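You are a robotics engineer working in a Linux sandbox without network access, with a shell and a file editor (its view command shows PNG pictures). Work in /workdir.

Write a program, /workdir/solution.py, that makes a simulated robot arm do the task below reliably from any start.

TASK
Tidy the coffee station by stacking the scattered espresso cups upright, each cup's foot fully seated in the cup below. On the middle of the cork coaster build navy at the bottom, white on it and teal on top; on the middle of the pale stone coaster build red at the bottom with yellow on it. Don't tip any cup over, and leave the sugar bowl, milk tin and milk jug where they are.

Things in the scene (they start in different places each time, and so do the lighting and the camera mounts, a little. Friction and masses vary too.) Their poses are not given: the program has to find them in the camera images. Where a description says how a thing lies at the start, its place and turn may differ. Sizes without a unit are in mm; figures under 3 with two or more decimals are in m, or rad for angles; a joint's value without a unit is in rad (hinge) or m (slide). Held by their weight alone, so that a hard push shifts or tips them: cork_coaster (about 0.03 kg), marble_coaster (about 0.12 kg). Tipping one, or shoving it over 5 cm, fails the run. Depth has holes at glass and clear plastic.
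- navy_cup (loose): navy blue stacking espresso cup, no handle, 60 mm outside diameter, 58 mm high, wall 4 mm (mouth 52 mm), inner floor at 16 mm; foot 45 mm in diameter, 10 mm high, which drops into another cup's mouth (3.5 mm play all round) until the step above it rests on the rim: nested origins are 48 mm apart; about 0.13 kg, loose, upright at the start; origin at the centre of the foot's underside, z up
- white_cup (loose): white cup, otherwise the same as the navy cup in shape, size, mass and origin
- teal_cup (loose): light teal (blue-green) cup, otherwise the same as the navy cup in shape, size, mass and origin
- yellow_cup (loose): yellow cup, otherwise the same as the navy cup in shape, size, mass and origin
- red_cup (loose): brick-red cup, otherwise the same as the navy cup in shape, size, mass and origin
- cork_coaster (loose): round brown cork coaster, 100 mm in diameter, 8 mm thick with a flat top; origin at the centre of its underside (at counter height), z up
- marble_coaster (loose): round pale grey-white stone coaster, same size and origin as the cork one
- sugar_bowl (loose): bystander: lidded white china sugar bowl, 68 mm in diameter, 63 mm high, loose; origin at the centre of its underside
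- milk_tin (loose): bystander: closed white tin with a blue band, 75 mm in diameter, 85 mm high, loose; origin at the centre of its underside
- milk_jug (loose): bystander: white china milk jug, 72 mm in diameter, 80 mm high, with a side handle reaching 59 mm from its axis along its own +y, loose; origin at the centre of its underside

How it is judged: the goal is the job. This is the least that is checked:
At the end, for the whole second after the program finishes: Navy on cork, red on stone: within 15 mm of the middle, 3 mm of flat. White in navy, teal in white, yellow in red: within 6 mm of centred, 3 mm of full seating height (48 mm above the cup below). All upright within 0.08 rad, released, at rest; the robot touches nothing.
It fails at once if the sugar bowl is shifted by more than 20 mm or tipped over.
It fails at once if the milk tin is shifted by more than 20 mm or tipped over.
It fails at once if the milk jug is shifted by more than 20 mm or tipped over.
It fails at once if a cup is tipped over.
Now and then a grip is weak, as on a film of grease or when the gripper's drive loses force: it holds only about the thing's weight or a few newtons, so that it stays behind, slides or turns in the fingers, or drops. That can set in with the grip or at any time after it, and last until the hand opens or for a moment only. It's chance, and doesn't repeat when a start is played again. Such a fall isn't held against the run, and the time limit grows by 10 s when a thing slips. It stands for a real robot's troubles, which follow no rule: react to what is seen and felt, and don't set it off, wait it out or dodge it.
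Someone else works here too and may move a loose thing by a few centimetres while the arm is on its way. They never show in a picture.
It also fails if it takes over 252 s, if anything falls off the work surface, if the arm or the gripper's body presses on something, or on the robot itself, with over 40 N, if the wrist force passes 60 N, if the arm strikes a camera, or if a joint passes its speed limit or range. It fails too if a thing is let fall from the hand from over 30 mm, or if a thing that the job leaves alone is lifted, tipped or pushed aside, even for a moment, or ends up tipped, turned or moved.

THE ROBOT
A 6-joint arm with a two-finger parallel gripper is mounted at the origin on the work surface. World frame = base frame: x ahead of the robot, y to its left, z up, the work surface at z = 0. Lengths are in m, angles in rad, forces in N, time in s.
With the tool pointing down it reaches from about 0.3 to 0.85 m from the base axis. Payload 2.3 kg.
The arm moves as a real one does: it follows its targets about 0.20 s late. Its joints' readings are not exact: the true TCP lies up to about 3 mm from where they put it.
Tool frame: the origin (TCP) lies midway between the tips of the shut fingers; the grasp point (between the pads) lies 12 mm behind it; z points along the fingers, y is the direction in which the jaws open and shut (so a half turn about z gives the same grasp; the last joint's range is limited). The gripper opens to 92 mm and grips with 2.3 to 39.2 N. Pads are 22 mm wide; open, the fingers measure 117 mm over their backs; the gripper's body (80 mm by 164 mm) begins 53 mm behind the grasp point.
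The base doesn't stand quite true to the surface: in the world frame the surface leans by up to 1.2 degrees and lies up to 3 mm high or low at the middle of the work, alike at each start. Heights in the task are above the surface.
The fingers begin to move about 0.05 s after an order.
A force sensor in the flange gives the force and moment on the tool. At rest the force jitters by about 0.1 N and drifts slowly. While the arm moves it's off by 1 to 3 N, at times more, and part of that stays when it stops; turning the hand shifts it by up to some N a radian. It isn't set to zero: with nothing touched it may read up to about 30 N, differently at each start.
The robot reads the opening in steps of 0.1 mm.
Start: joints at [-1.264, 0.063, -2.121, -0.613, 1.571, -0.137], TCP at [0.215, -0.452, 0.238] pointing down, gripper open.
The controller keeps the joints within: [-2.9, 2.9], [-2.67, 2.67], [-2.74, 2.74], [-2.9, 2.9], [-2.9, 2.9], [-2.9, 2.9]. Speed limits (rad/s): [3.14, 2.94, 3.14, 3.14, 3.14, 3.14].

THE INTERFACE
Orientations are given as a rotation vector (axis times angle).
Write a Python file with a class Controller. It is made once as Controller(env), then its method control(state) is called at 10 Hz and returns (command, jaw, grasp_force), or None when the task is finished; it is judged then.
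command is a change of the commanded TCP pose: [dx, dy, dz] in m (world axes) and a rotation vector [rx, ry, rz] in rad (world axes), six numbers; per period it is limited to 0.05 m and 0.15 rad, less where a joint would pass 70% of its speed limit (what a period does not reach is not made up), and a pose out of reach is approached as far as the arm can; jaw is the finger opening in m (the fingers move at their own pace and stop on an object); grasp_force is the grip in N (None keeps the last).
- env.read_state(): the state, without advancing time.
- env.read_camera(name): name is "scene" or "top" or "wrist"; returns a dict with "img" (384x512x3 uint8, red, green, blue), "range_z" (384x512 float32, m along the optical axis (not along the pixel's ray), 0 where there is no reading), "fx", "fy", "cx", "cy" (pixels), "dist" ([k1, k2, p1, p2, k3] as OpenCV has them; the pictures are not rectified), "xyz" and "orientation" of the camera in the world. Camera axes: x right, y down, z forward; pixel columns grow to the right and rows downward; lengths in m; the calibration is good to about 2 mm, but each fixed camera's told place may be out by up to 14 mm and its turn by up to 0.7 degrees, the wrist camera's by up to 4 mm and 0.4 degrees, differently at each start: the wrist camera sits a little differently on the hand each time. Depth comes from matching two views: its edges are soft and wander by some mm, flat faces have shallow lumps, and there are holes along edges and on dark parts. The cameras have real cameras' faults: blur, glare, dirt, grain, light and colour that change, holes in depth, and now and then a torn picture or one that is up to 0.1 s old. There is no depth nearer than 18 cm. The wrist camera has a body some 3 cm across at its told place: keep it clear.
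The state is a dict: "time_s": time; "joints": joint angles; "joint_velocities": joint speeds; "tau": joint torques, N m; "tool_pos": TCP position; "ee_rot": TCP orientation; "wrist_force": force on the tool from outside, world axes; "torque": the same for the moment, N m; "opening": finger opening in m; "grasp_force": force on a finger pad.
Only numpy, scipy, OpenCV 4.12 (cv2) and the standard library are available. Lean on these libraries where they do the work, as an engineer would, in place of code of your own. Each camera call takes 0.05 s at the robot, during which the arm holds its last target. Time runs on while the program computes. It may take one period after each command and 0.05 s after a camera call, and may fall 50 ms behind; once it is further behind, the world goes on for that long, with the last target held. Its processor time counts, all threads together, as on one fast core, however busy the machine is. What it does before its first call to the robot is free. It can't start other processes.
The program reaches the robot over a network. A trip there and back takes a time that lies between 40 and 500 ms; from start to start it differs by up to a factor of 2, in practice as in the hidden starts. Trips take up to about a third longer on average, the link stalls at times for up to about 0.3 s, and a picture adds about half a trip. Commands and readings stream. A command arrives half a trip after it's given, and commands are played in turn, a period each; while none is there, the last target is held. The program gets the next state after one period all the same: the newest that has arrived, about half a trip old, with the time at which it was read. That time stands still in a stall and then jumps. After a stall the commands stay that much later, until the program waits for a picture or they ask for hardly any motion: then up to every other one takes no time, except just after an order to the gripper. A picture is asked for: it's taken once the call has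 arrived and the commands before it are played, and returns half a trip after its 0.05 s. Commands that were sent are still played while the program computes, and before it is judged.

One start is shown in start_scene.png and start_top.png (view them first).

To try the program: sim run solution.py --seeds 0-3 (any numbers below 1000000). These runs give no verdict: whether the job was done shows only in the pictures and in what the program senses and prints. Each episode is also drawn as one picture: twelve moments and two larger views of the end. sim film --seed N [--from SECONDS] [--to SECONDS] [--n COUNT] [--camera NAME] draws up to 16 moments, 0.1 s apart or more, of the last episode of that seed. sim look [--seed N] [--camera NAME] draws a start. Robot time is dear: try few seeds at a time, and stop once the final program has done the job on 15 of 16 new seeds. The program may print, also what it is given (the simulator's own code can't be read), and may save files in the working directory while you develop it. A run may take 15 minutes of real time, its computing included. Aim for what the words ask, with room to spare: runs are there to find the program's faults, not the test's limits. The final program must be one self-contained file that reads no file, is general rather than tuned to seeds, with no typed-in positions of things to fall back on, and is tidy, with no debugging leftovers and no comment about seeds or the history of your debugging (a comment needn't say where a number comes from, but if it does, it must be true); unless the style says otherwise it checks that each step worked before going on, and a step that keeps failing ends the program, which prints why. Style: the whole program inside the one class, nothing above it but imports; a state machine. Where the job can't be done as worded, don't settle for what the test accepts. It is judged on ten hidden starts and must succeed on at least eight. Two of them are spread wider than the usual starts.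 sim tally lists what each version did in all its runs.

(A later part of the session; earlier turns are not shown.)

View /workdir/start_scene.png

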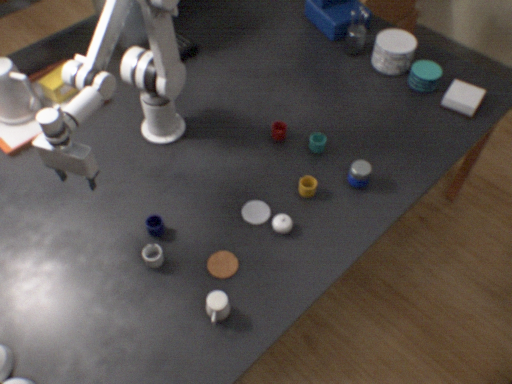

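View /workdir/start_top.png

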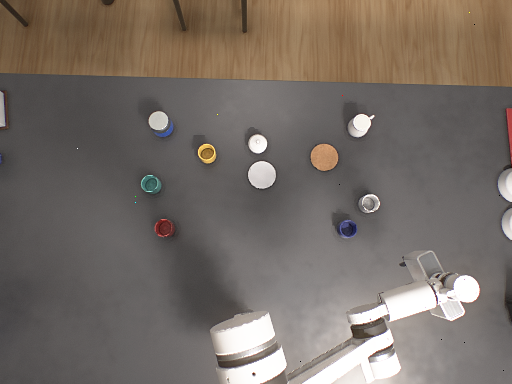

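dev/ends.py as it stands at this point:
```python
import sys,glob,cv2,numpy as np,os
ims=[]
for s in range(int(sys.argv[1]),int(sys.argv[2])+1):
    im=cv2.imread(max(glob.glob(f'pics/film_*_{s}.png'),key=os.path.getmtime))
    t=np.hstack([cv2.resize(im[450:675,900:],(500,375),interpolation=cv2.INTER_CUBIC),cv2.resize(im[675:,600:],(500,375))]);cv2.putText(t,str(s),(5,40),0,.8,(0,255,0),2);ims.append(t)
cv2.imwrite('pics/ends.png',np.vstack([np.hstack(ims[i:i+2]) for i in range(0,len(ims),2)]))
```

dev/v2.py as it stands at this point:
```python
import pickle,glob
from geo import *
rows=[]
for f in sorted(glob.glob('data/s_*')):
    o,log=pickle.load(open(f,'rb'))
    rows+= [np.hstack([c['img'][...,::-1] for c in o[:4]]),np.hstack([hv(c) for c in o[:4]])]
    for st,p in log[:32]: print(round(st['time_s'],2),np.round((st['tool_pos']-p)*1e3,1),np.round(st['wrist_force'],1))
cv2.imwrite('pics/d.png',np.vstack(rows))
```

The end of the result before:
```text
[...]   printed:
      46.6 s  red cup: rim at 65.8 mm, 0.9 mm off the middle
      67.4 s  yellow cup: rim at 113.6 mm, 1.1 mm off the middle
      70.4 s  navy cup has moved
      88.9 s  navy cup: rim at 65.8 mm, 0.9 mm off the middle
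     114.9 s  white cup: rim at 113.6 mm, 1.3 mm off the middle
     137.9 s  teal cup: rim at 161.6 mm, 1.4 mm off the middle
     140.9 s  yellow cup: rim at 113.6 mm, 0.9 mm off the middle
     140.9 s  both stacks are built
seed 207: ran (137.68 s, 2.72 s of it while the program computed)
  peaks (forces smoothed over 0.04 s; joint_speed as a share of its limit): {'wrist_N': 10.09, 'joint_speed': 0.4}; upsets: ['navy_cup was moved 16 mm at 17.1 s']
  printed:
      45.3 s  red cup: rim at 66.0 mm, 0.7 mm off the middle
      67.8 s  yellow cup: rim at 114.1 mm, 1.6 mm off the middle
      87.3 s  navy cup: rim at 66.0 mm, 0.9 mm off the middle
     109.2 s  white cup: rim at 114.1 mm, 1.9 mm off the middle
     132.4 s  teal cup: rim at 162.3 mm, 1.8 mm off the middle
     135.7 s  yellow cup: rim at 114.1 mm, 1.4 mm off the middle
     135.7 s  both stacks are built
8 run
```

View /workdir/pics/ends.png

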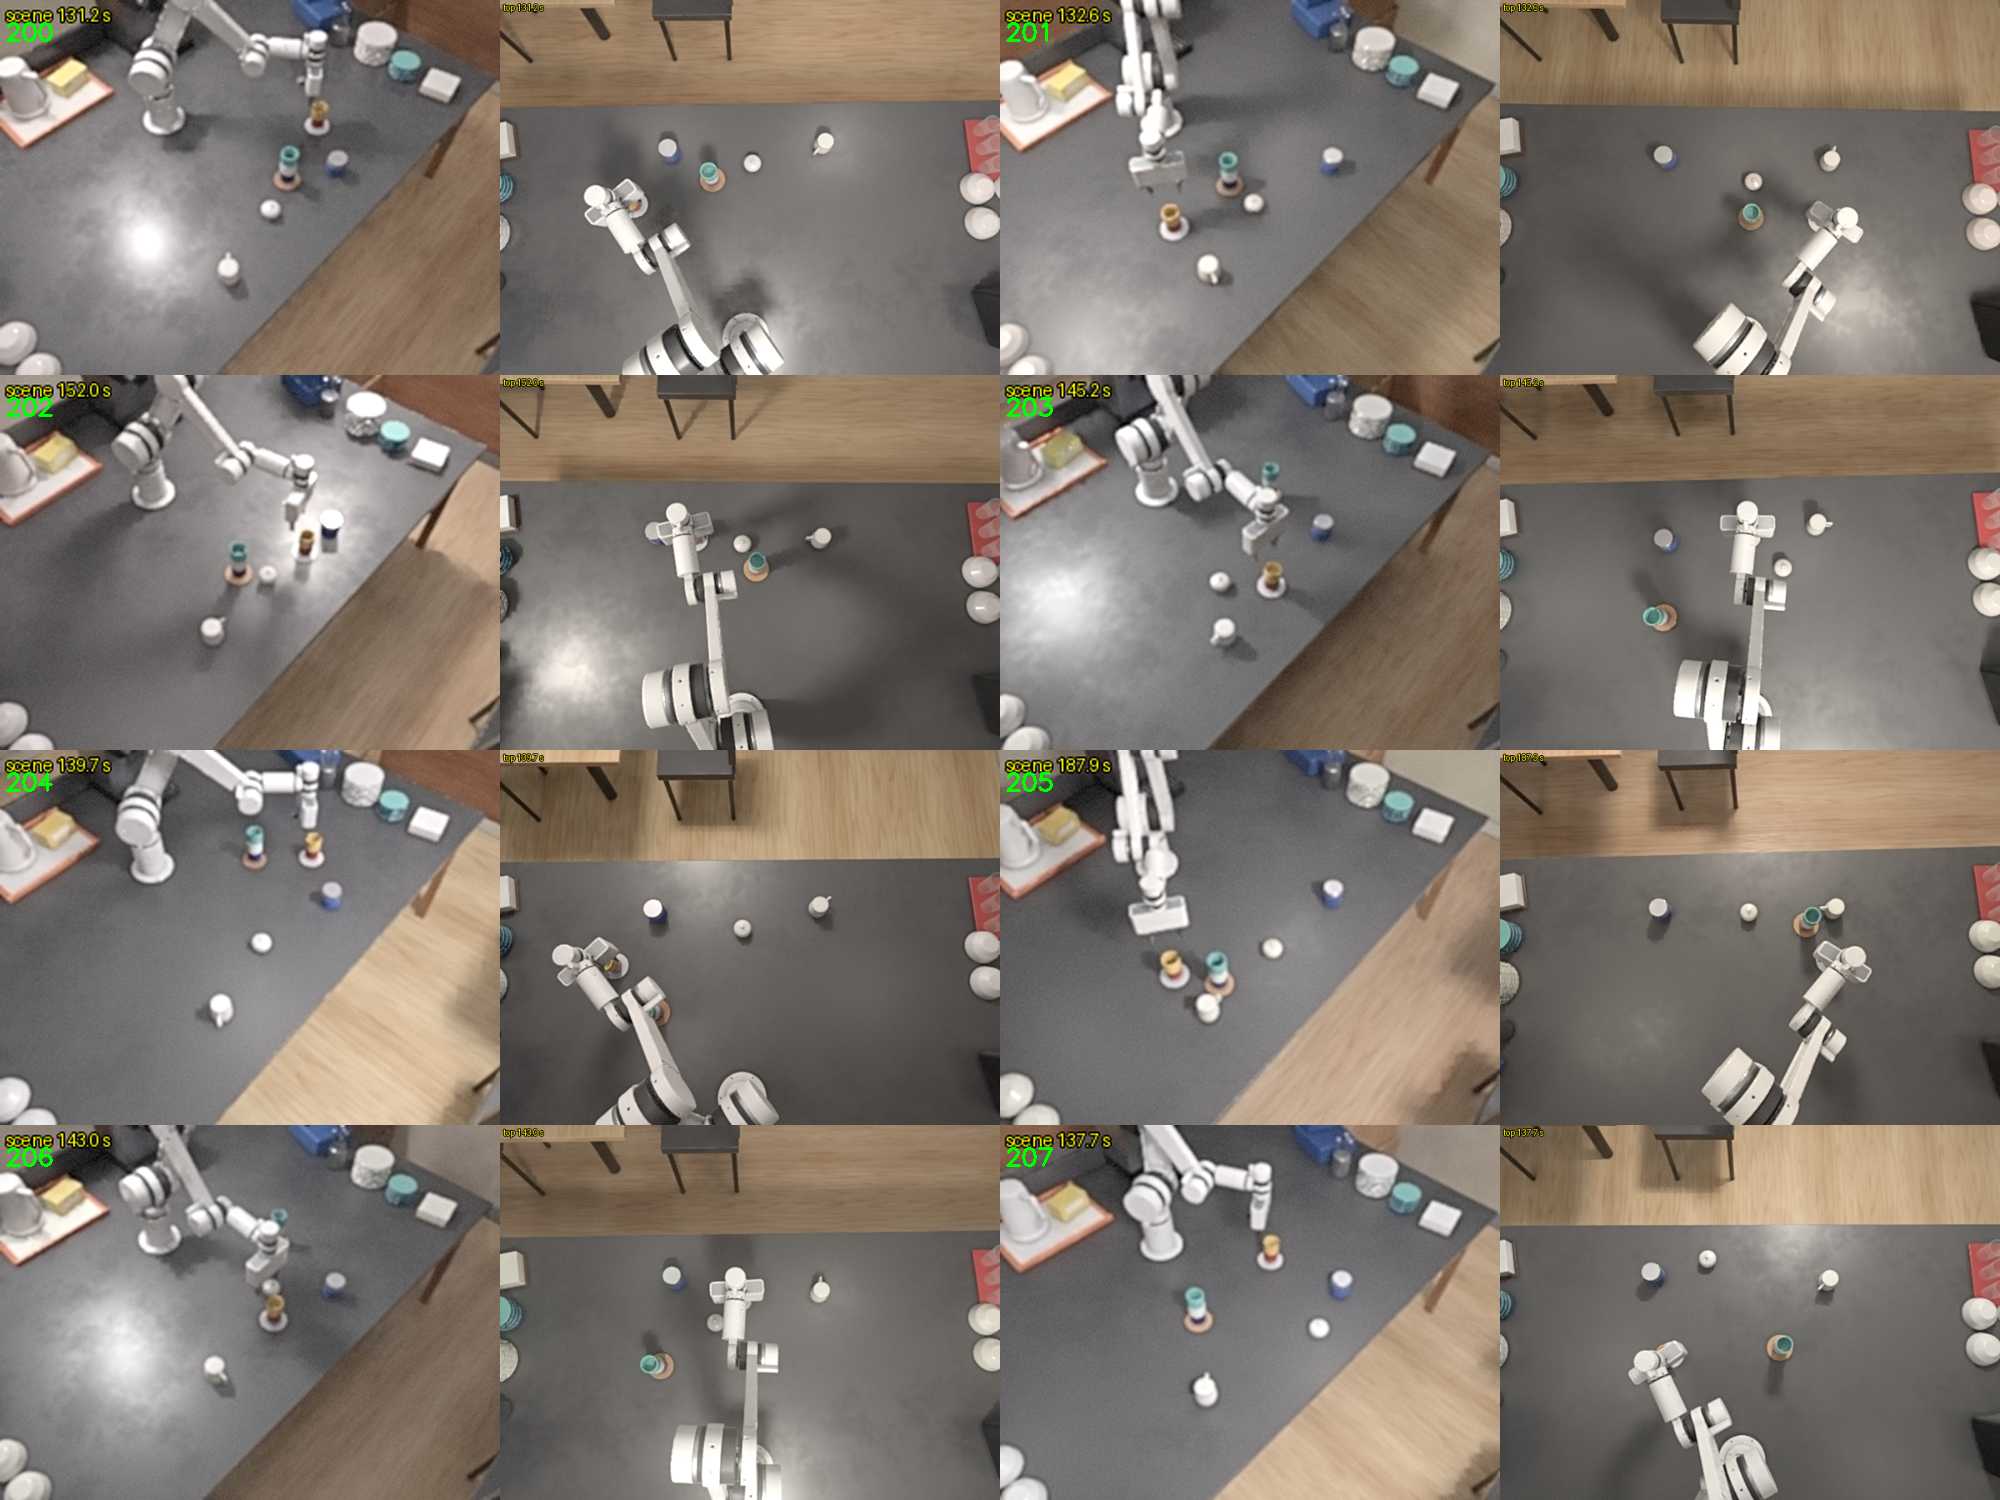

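```bash
cd /workdir; sim film --seed 205 --from 126 --to 158 --n 16 --camera wrist; cp $(ls -t pics/part_*_205.png | head -1) pics/p205.png; sim run solution.py --seeds 208-215 | grep -v drawn; python3 dev/ends.py 208 215
```

View /workdir/pics/p205.png

View /workdir/pics/ends.png

```text
picture: /workdir/pics/part_4_205.png
seed 208: ran (130.32 s, 2.13 s of it while the program computed)
  peaks (forces smoothed over 0.04 s; joint_speed as a share of its limit): {'wrist_N': 7.7, 'joint_speed': 0.47}
  printed:
      43.3 s  red cup: rim at 66.0 mm, 1.1 mm off the middle
      63.8 s  yellow cup: rim at 113.9 mm, 1.7 mm off the middle
      82.3 s  navy cup: rim at 65.9 mm, 0.7 mm off the middle
     104.4 s  white cup: rim at 114.0 mm, 1.0 mm off the middle
     125.9 s  teal cup: rim at 162.1 mm, 1.0 mm off the middle
     128.3 s  yellow cup: rim at 113.9 mm, 1.7 mm off the middle
     128.3 s  both stacks are built
seed 209: ran (150.17 s, 3.12 s of it while the program computed)
  peaks (forces smoothed over 0.04 s; joint_speed as a share of its limit): {'wrist_N': 9.62, 'joint_speed': 0.4}
  printed:
      49.5 s  red cup: rim at 65.8 mm, 0.8 mm off the middle
      74.6 s  yellow cup: rim at 113.7 mm, 0.7 mm off the middle
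      95.4 s  navy cup: rim at 65.8 mm, 1.1 mm off the middle
     120.1 s  white cup: rim at 113.7 mm, 1.1 mm off the middle
     145.0 s  teal cup: rim at 161.6 mm, 0.8 mm off the middle
     147.9 s  yellow cup: rim at 113.7 mm, 0.9 mm off the middle
     147.9 s  both stacks are built
seed 210: ran (140.29 s, 2.52 s of it while the program computed)
  peaks (forces smoothed over 0.04 s; joint_speed as a share of its limit): {'wrist_N': 6.74, 'joint_speed': 0.41}; upsets: ['navy_cup was moved 23 mm at 46.6 s']
  printed:
      44.3 s  red cup: rim at 65.9 mm, 1.1 mm off the middle
      67.0 s  yellow cup: rim at 113.8 mm, 1.1 mm off the middle
      70.2 s  navy cup has moved
      90.0 s  navy cup: rim at 65.9 mm, 0.7 mm off the middle
     113.3 s  white cup: rim at 113.9 mm, 0.8 mm off the middle
     135.8 s  teal cup: rim at 161.9 mm, 0.8 mm off the middle
     138.3 s  yellow cup: rim at 113.8 mm, 1.3 mm off the middle
     138.3 s  both stacks are built
seed 211: ran (149.22 s, 2.44 s of it while the program computed)
  peaks (forces smoothed over 0.04 s; joint_speed as a share of its limit): {'wrist_N': 7.45, 'joint_speed': 0.4}; upsets: ['navy_cup was moved 22 mm at 67.2 s']
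  printed:
      43.4 s  red cup: rim at 65.9 mm, 0.9 mm off the middle
      64.3 s  yellow cup: rim at 113.9 mm, 1.2 mm off the middle
      68.0 s  navy cup has moved
      86.8 s  navy cup: rim at 65.9 mm, 1.2 mm off the middle
      98.0 s  white cup dropped on the way
     122.7 s  white cup: rim at 113.9 mm, 1.8 mm off the middle
     143.5 s  teal cup: rim at 162.0 mm, 2.3 mm off the middle
     147.3 s  yellow cup: rim at 113.9 mm, 1.3 mm off the middle
     147.3 s  both stacks are built
seed 212: ran (135.47 s, 2.42 s of it while the program computed)
  peaks (forces smoothed over 0.04 s; joint_speed as a share of its limit): {'wrist_N': 24.17, 'joint_speed': 0.4}
  printed:
      41.8 s  red cup: rim at 66.0 mm, 1.6 mm off the middle
      65.8 s  yellow cup: rim at 113.9 mm, 2.7 mm off the middle
      87.9 s  navy cup: rim at 65.9 mm, 2.7 mm off the middle
     109.1 s  white cup: rim at 113.9 mm, 3.5 mm off the middle
     131.4 s  teal cup: rim at 161.9 mm, 3.8 mm off the middle
     133.6 s  yellow cup: rim at 113.9 mm, 2.5 mm off the middle
     133.6 s  both stacks are built
seed 213: ran (150.06 s, 2.74 s of it while the program computed)
  peaks (forces smoothed over 0.04 s; joint_speed as a share of its limit): {'wrist_N': 6.93, 'joint_speed': 0.4}
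  printed:
      50.2 s  red cup: rim at 65.9 mm, 0.6 mm off the middle
      74.3 s  yellow cup: rim at 113.8 mm, 0.8 mm off the middle
      96.4 s  navy cup: rim at 65.9 mm, 0.6 mm off the middle
     123.0 s  white cup: rim at 113.8 mm, 0.9 mm off the middle
     145.0 s  teal cup: rim at 161.9 mm, 1.0 mm off the middle
     147.8 s  yellow cup: rim at 113.8 mm, 1.0 mm off the middle
     147.8 s  both stacks are built
seed 214: ran (126.73 s, 2.33 s of it while the program computed)
  peaks (forces smoothed over 0.04 s; joint_speed as a share of its limit): {'wrist_N': 8.5, 'joint_speed': 0.4}; upsets: ['navy_cup was moved 24 mm at 62.7 s']
  printed:
      40.1 s  red cup: rim at 66.0 mm, 1.5 mm off the middle
      60.1 s  yellow cup: rim at 113.9 mm, 2.2 mm off the middle
      63.7 s  navy cup has moved
      83.1 s  navy cup: rim at 65.9 mm, 1.3 mm off the middle
     102.9 s  white cup: rim at 113.9 mm, 1.9 mm off the middle
     122.4 s  teal cup: rim at 161.9 mm, 1.7 mm off the middle
     124.8 s  yellow cup: rim at 113.8 mm, 2.1 mm off the middle
     124.8 s  both stacks are built
seed 215: ran (149.52 s, 2.07 s of it while the program computed)
  peaks (forces smoothed over 0.04 s; joint_speed as a share of its limit): {'wrist_N': 7.27, 'joint_speed': 0.4}; upsets: ['navy_cup was moved 25 mm at 28.7 s']
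  printed:
      49.5 s  red cup: rim at 65.8 mm, 1.2 mm off the middle
      73.6 s  yellow cup: rim at 113.7 mm, 2.1 mm off the middle
      96.9 s  navy cup: rim at 65.8 mm, 1.0 mm off the middle
     121.1 s  white cup: rim at 113.7 mm, 2.0 mm off the middle
     144.5 s  teal cup: rim at 161.7 mm, 2.1 mm off the middle
     147.2 s  yellow cup: rim at 113.7 mm, 2.2 mm off the middle
     147.2 s  both stacks are built
8 run
```

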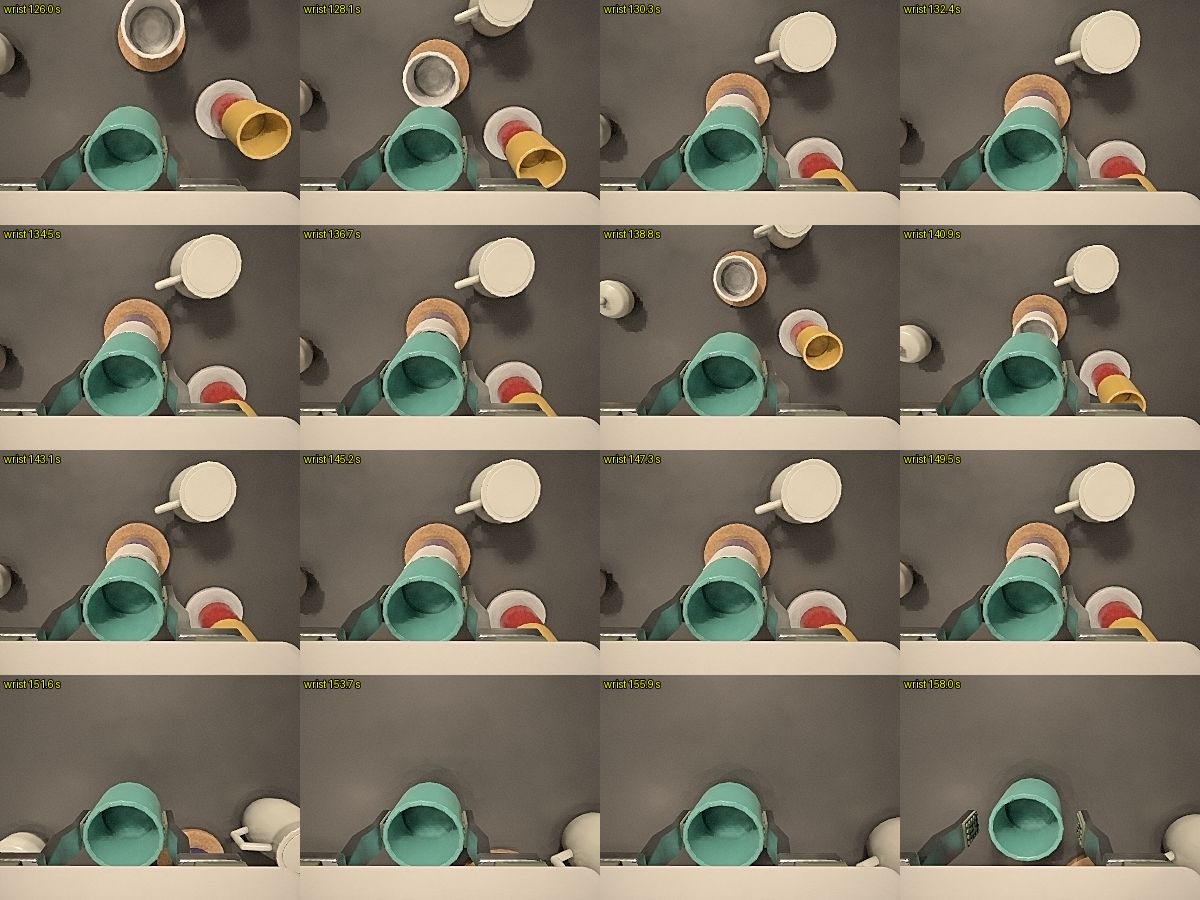

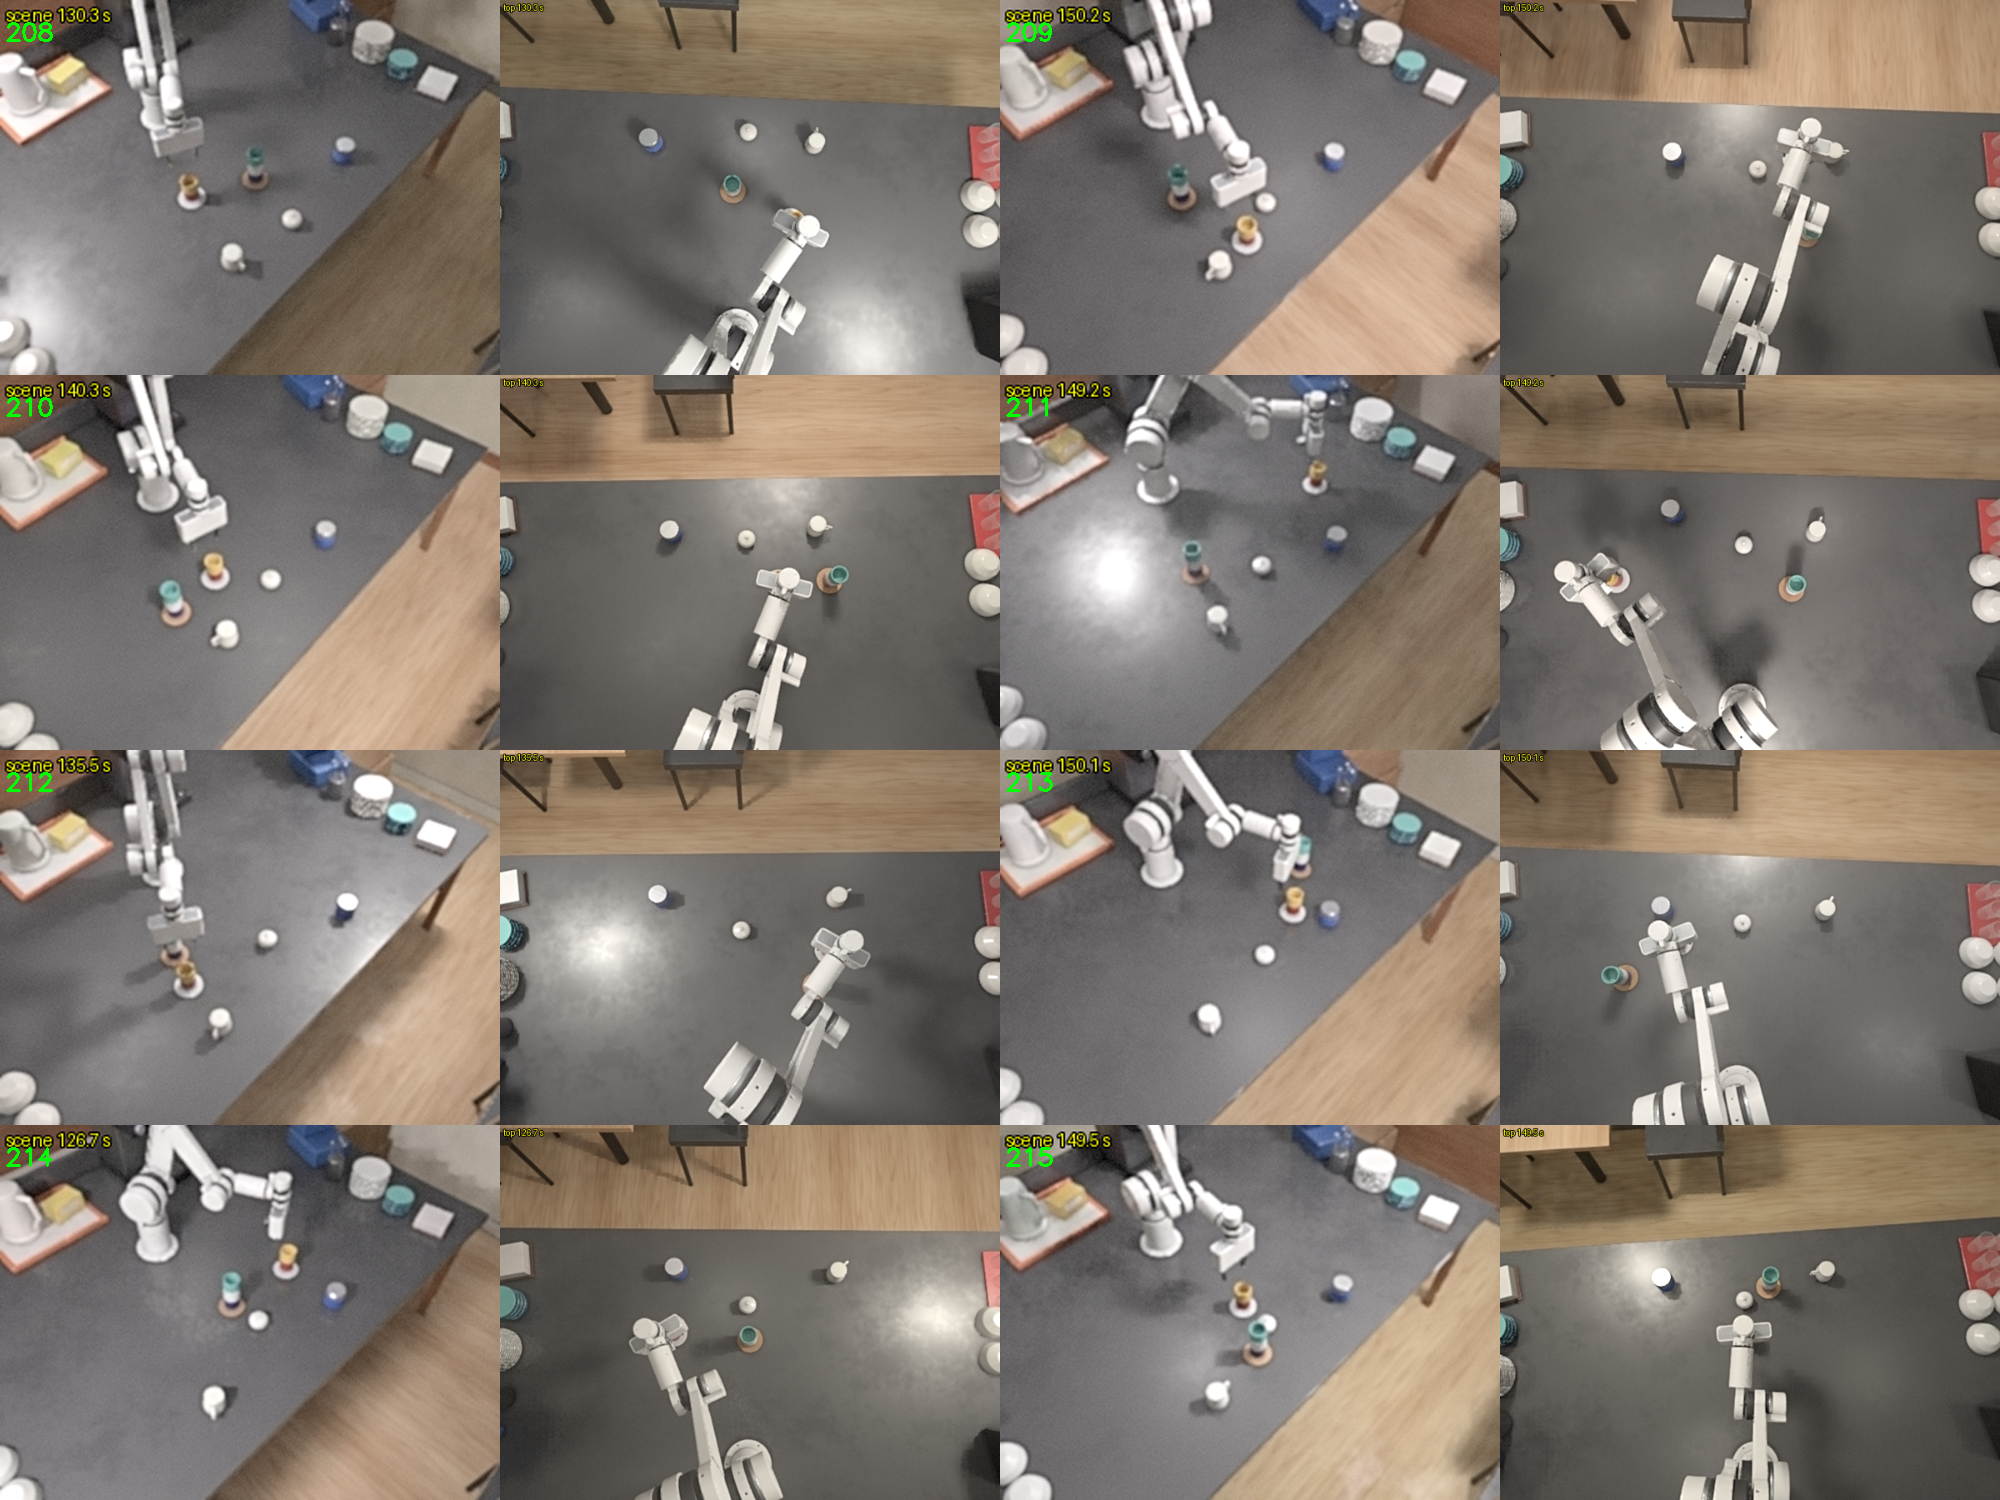

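```bash
cd /workdir; a=$(sim film --seed 212 --from 128 --to 135.4 --n 8 --camera scene | sed 's/picture: //'); b=$(sim film --seed 212 --from 129 --to 135.4 --n 8 --camera wrist | sed 's/picture: //'); c=$(sim film --seed 211 --from 95.5 --to 101 --n 8 --camera wrist | sed 's/picture: //'); python3 -c "
import cv2,numpy as np,sys
cv2.imwrite('pics/d.png',np.vstack([cv2.imread(f) for f in sys.argv[1:]]))" $a $b $c; sim tally | tail -15; grep -n -i -E 'seed|dbg|debug|open\(|print' solution.py; awk 'length>120' solution.py; wc -l solution.py
```

View /workdir/pics/d.png

```text
version 1, dev/probe.py: 6 runs, on seeds 0-5; peak wrist force 0 N, highest fall 0 mm, largest shift of a thing to be left alone 0 mm
version 2, dev/probe2.py: 2 runs, on seeds 1,4; peak wrist force 1 N, highest fall 0 mm, largest shift of a thing to be left alone 0 mm
version 3, dev/rec.py: 1 runs, on seeds 1; peak wrist force 28 N, highest fall 0 mm, largest shift of a thing to be left alone 0 mm
version 4, dev/rec.py: 2 runs, on seeds 2,4; peak wrist force 8 N, highest fall 0 mm, largest shift of a thing to be left alone 0 mm
version 5, dev/rec.py: 6 runs, on seeds 5-10; peak wrist force 13 N, highest fall 0 mm, largest shift of a thing to be left alone 0 mm
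version 6, dev/fa.py: 1 runs, on seeds 9; peak wrist force 15 N, highest fall 27 mm, largest shift of a thing to be left alone 0 mm
version 7, dev/fb.py: 1 runs, on seeds 11; peak wrist force 25 N, highest fall 49 mm, largest shift of a thing to be left alone 0 mm
version 8, solution.py: 8 runs, on seeds 100-107; peak wrist force 14 N, highest fall 0 mm, largest shift of a thing to be left alone 0 mm
version 9, dev/rec.py: 1 runs, on seeds 103; peak wrist force 7 N, highest fall 0 mm, largest shift of a thing to be left alone 0 mm
version 10, solution.py as it stands: 16 runs, on seeds 200-215; peak wrist force 24 N, highest fall 4 mm, largest shift of a thing to be left alone 0 mm
94:        print(f"{self.state['time_s']:6.1f} s  {text}")
764 solution.py
```

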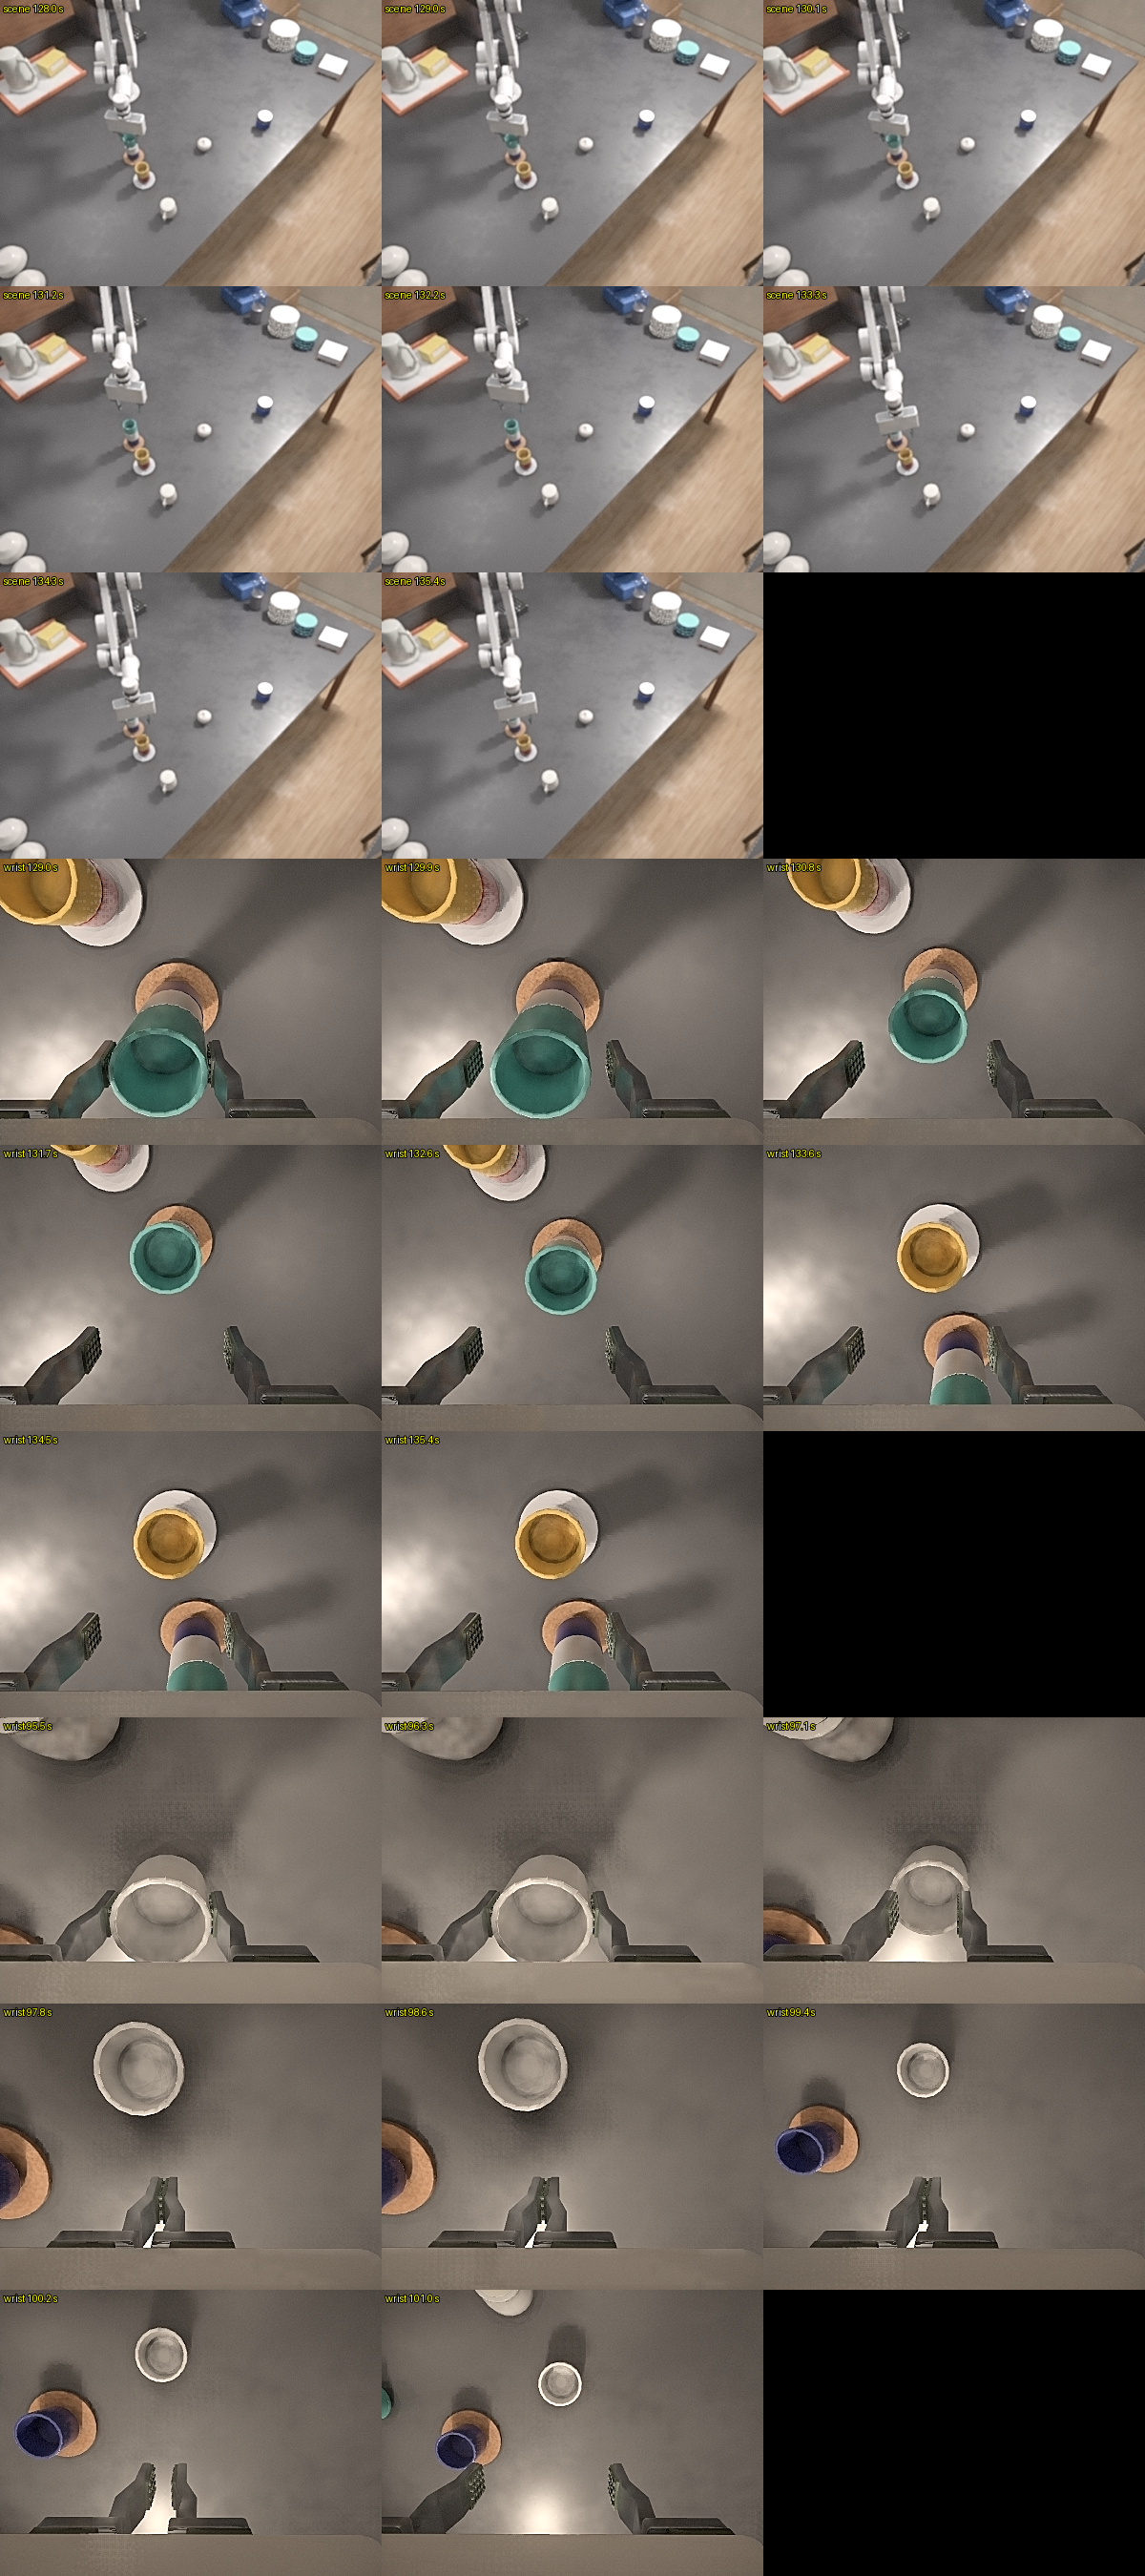

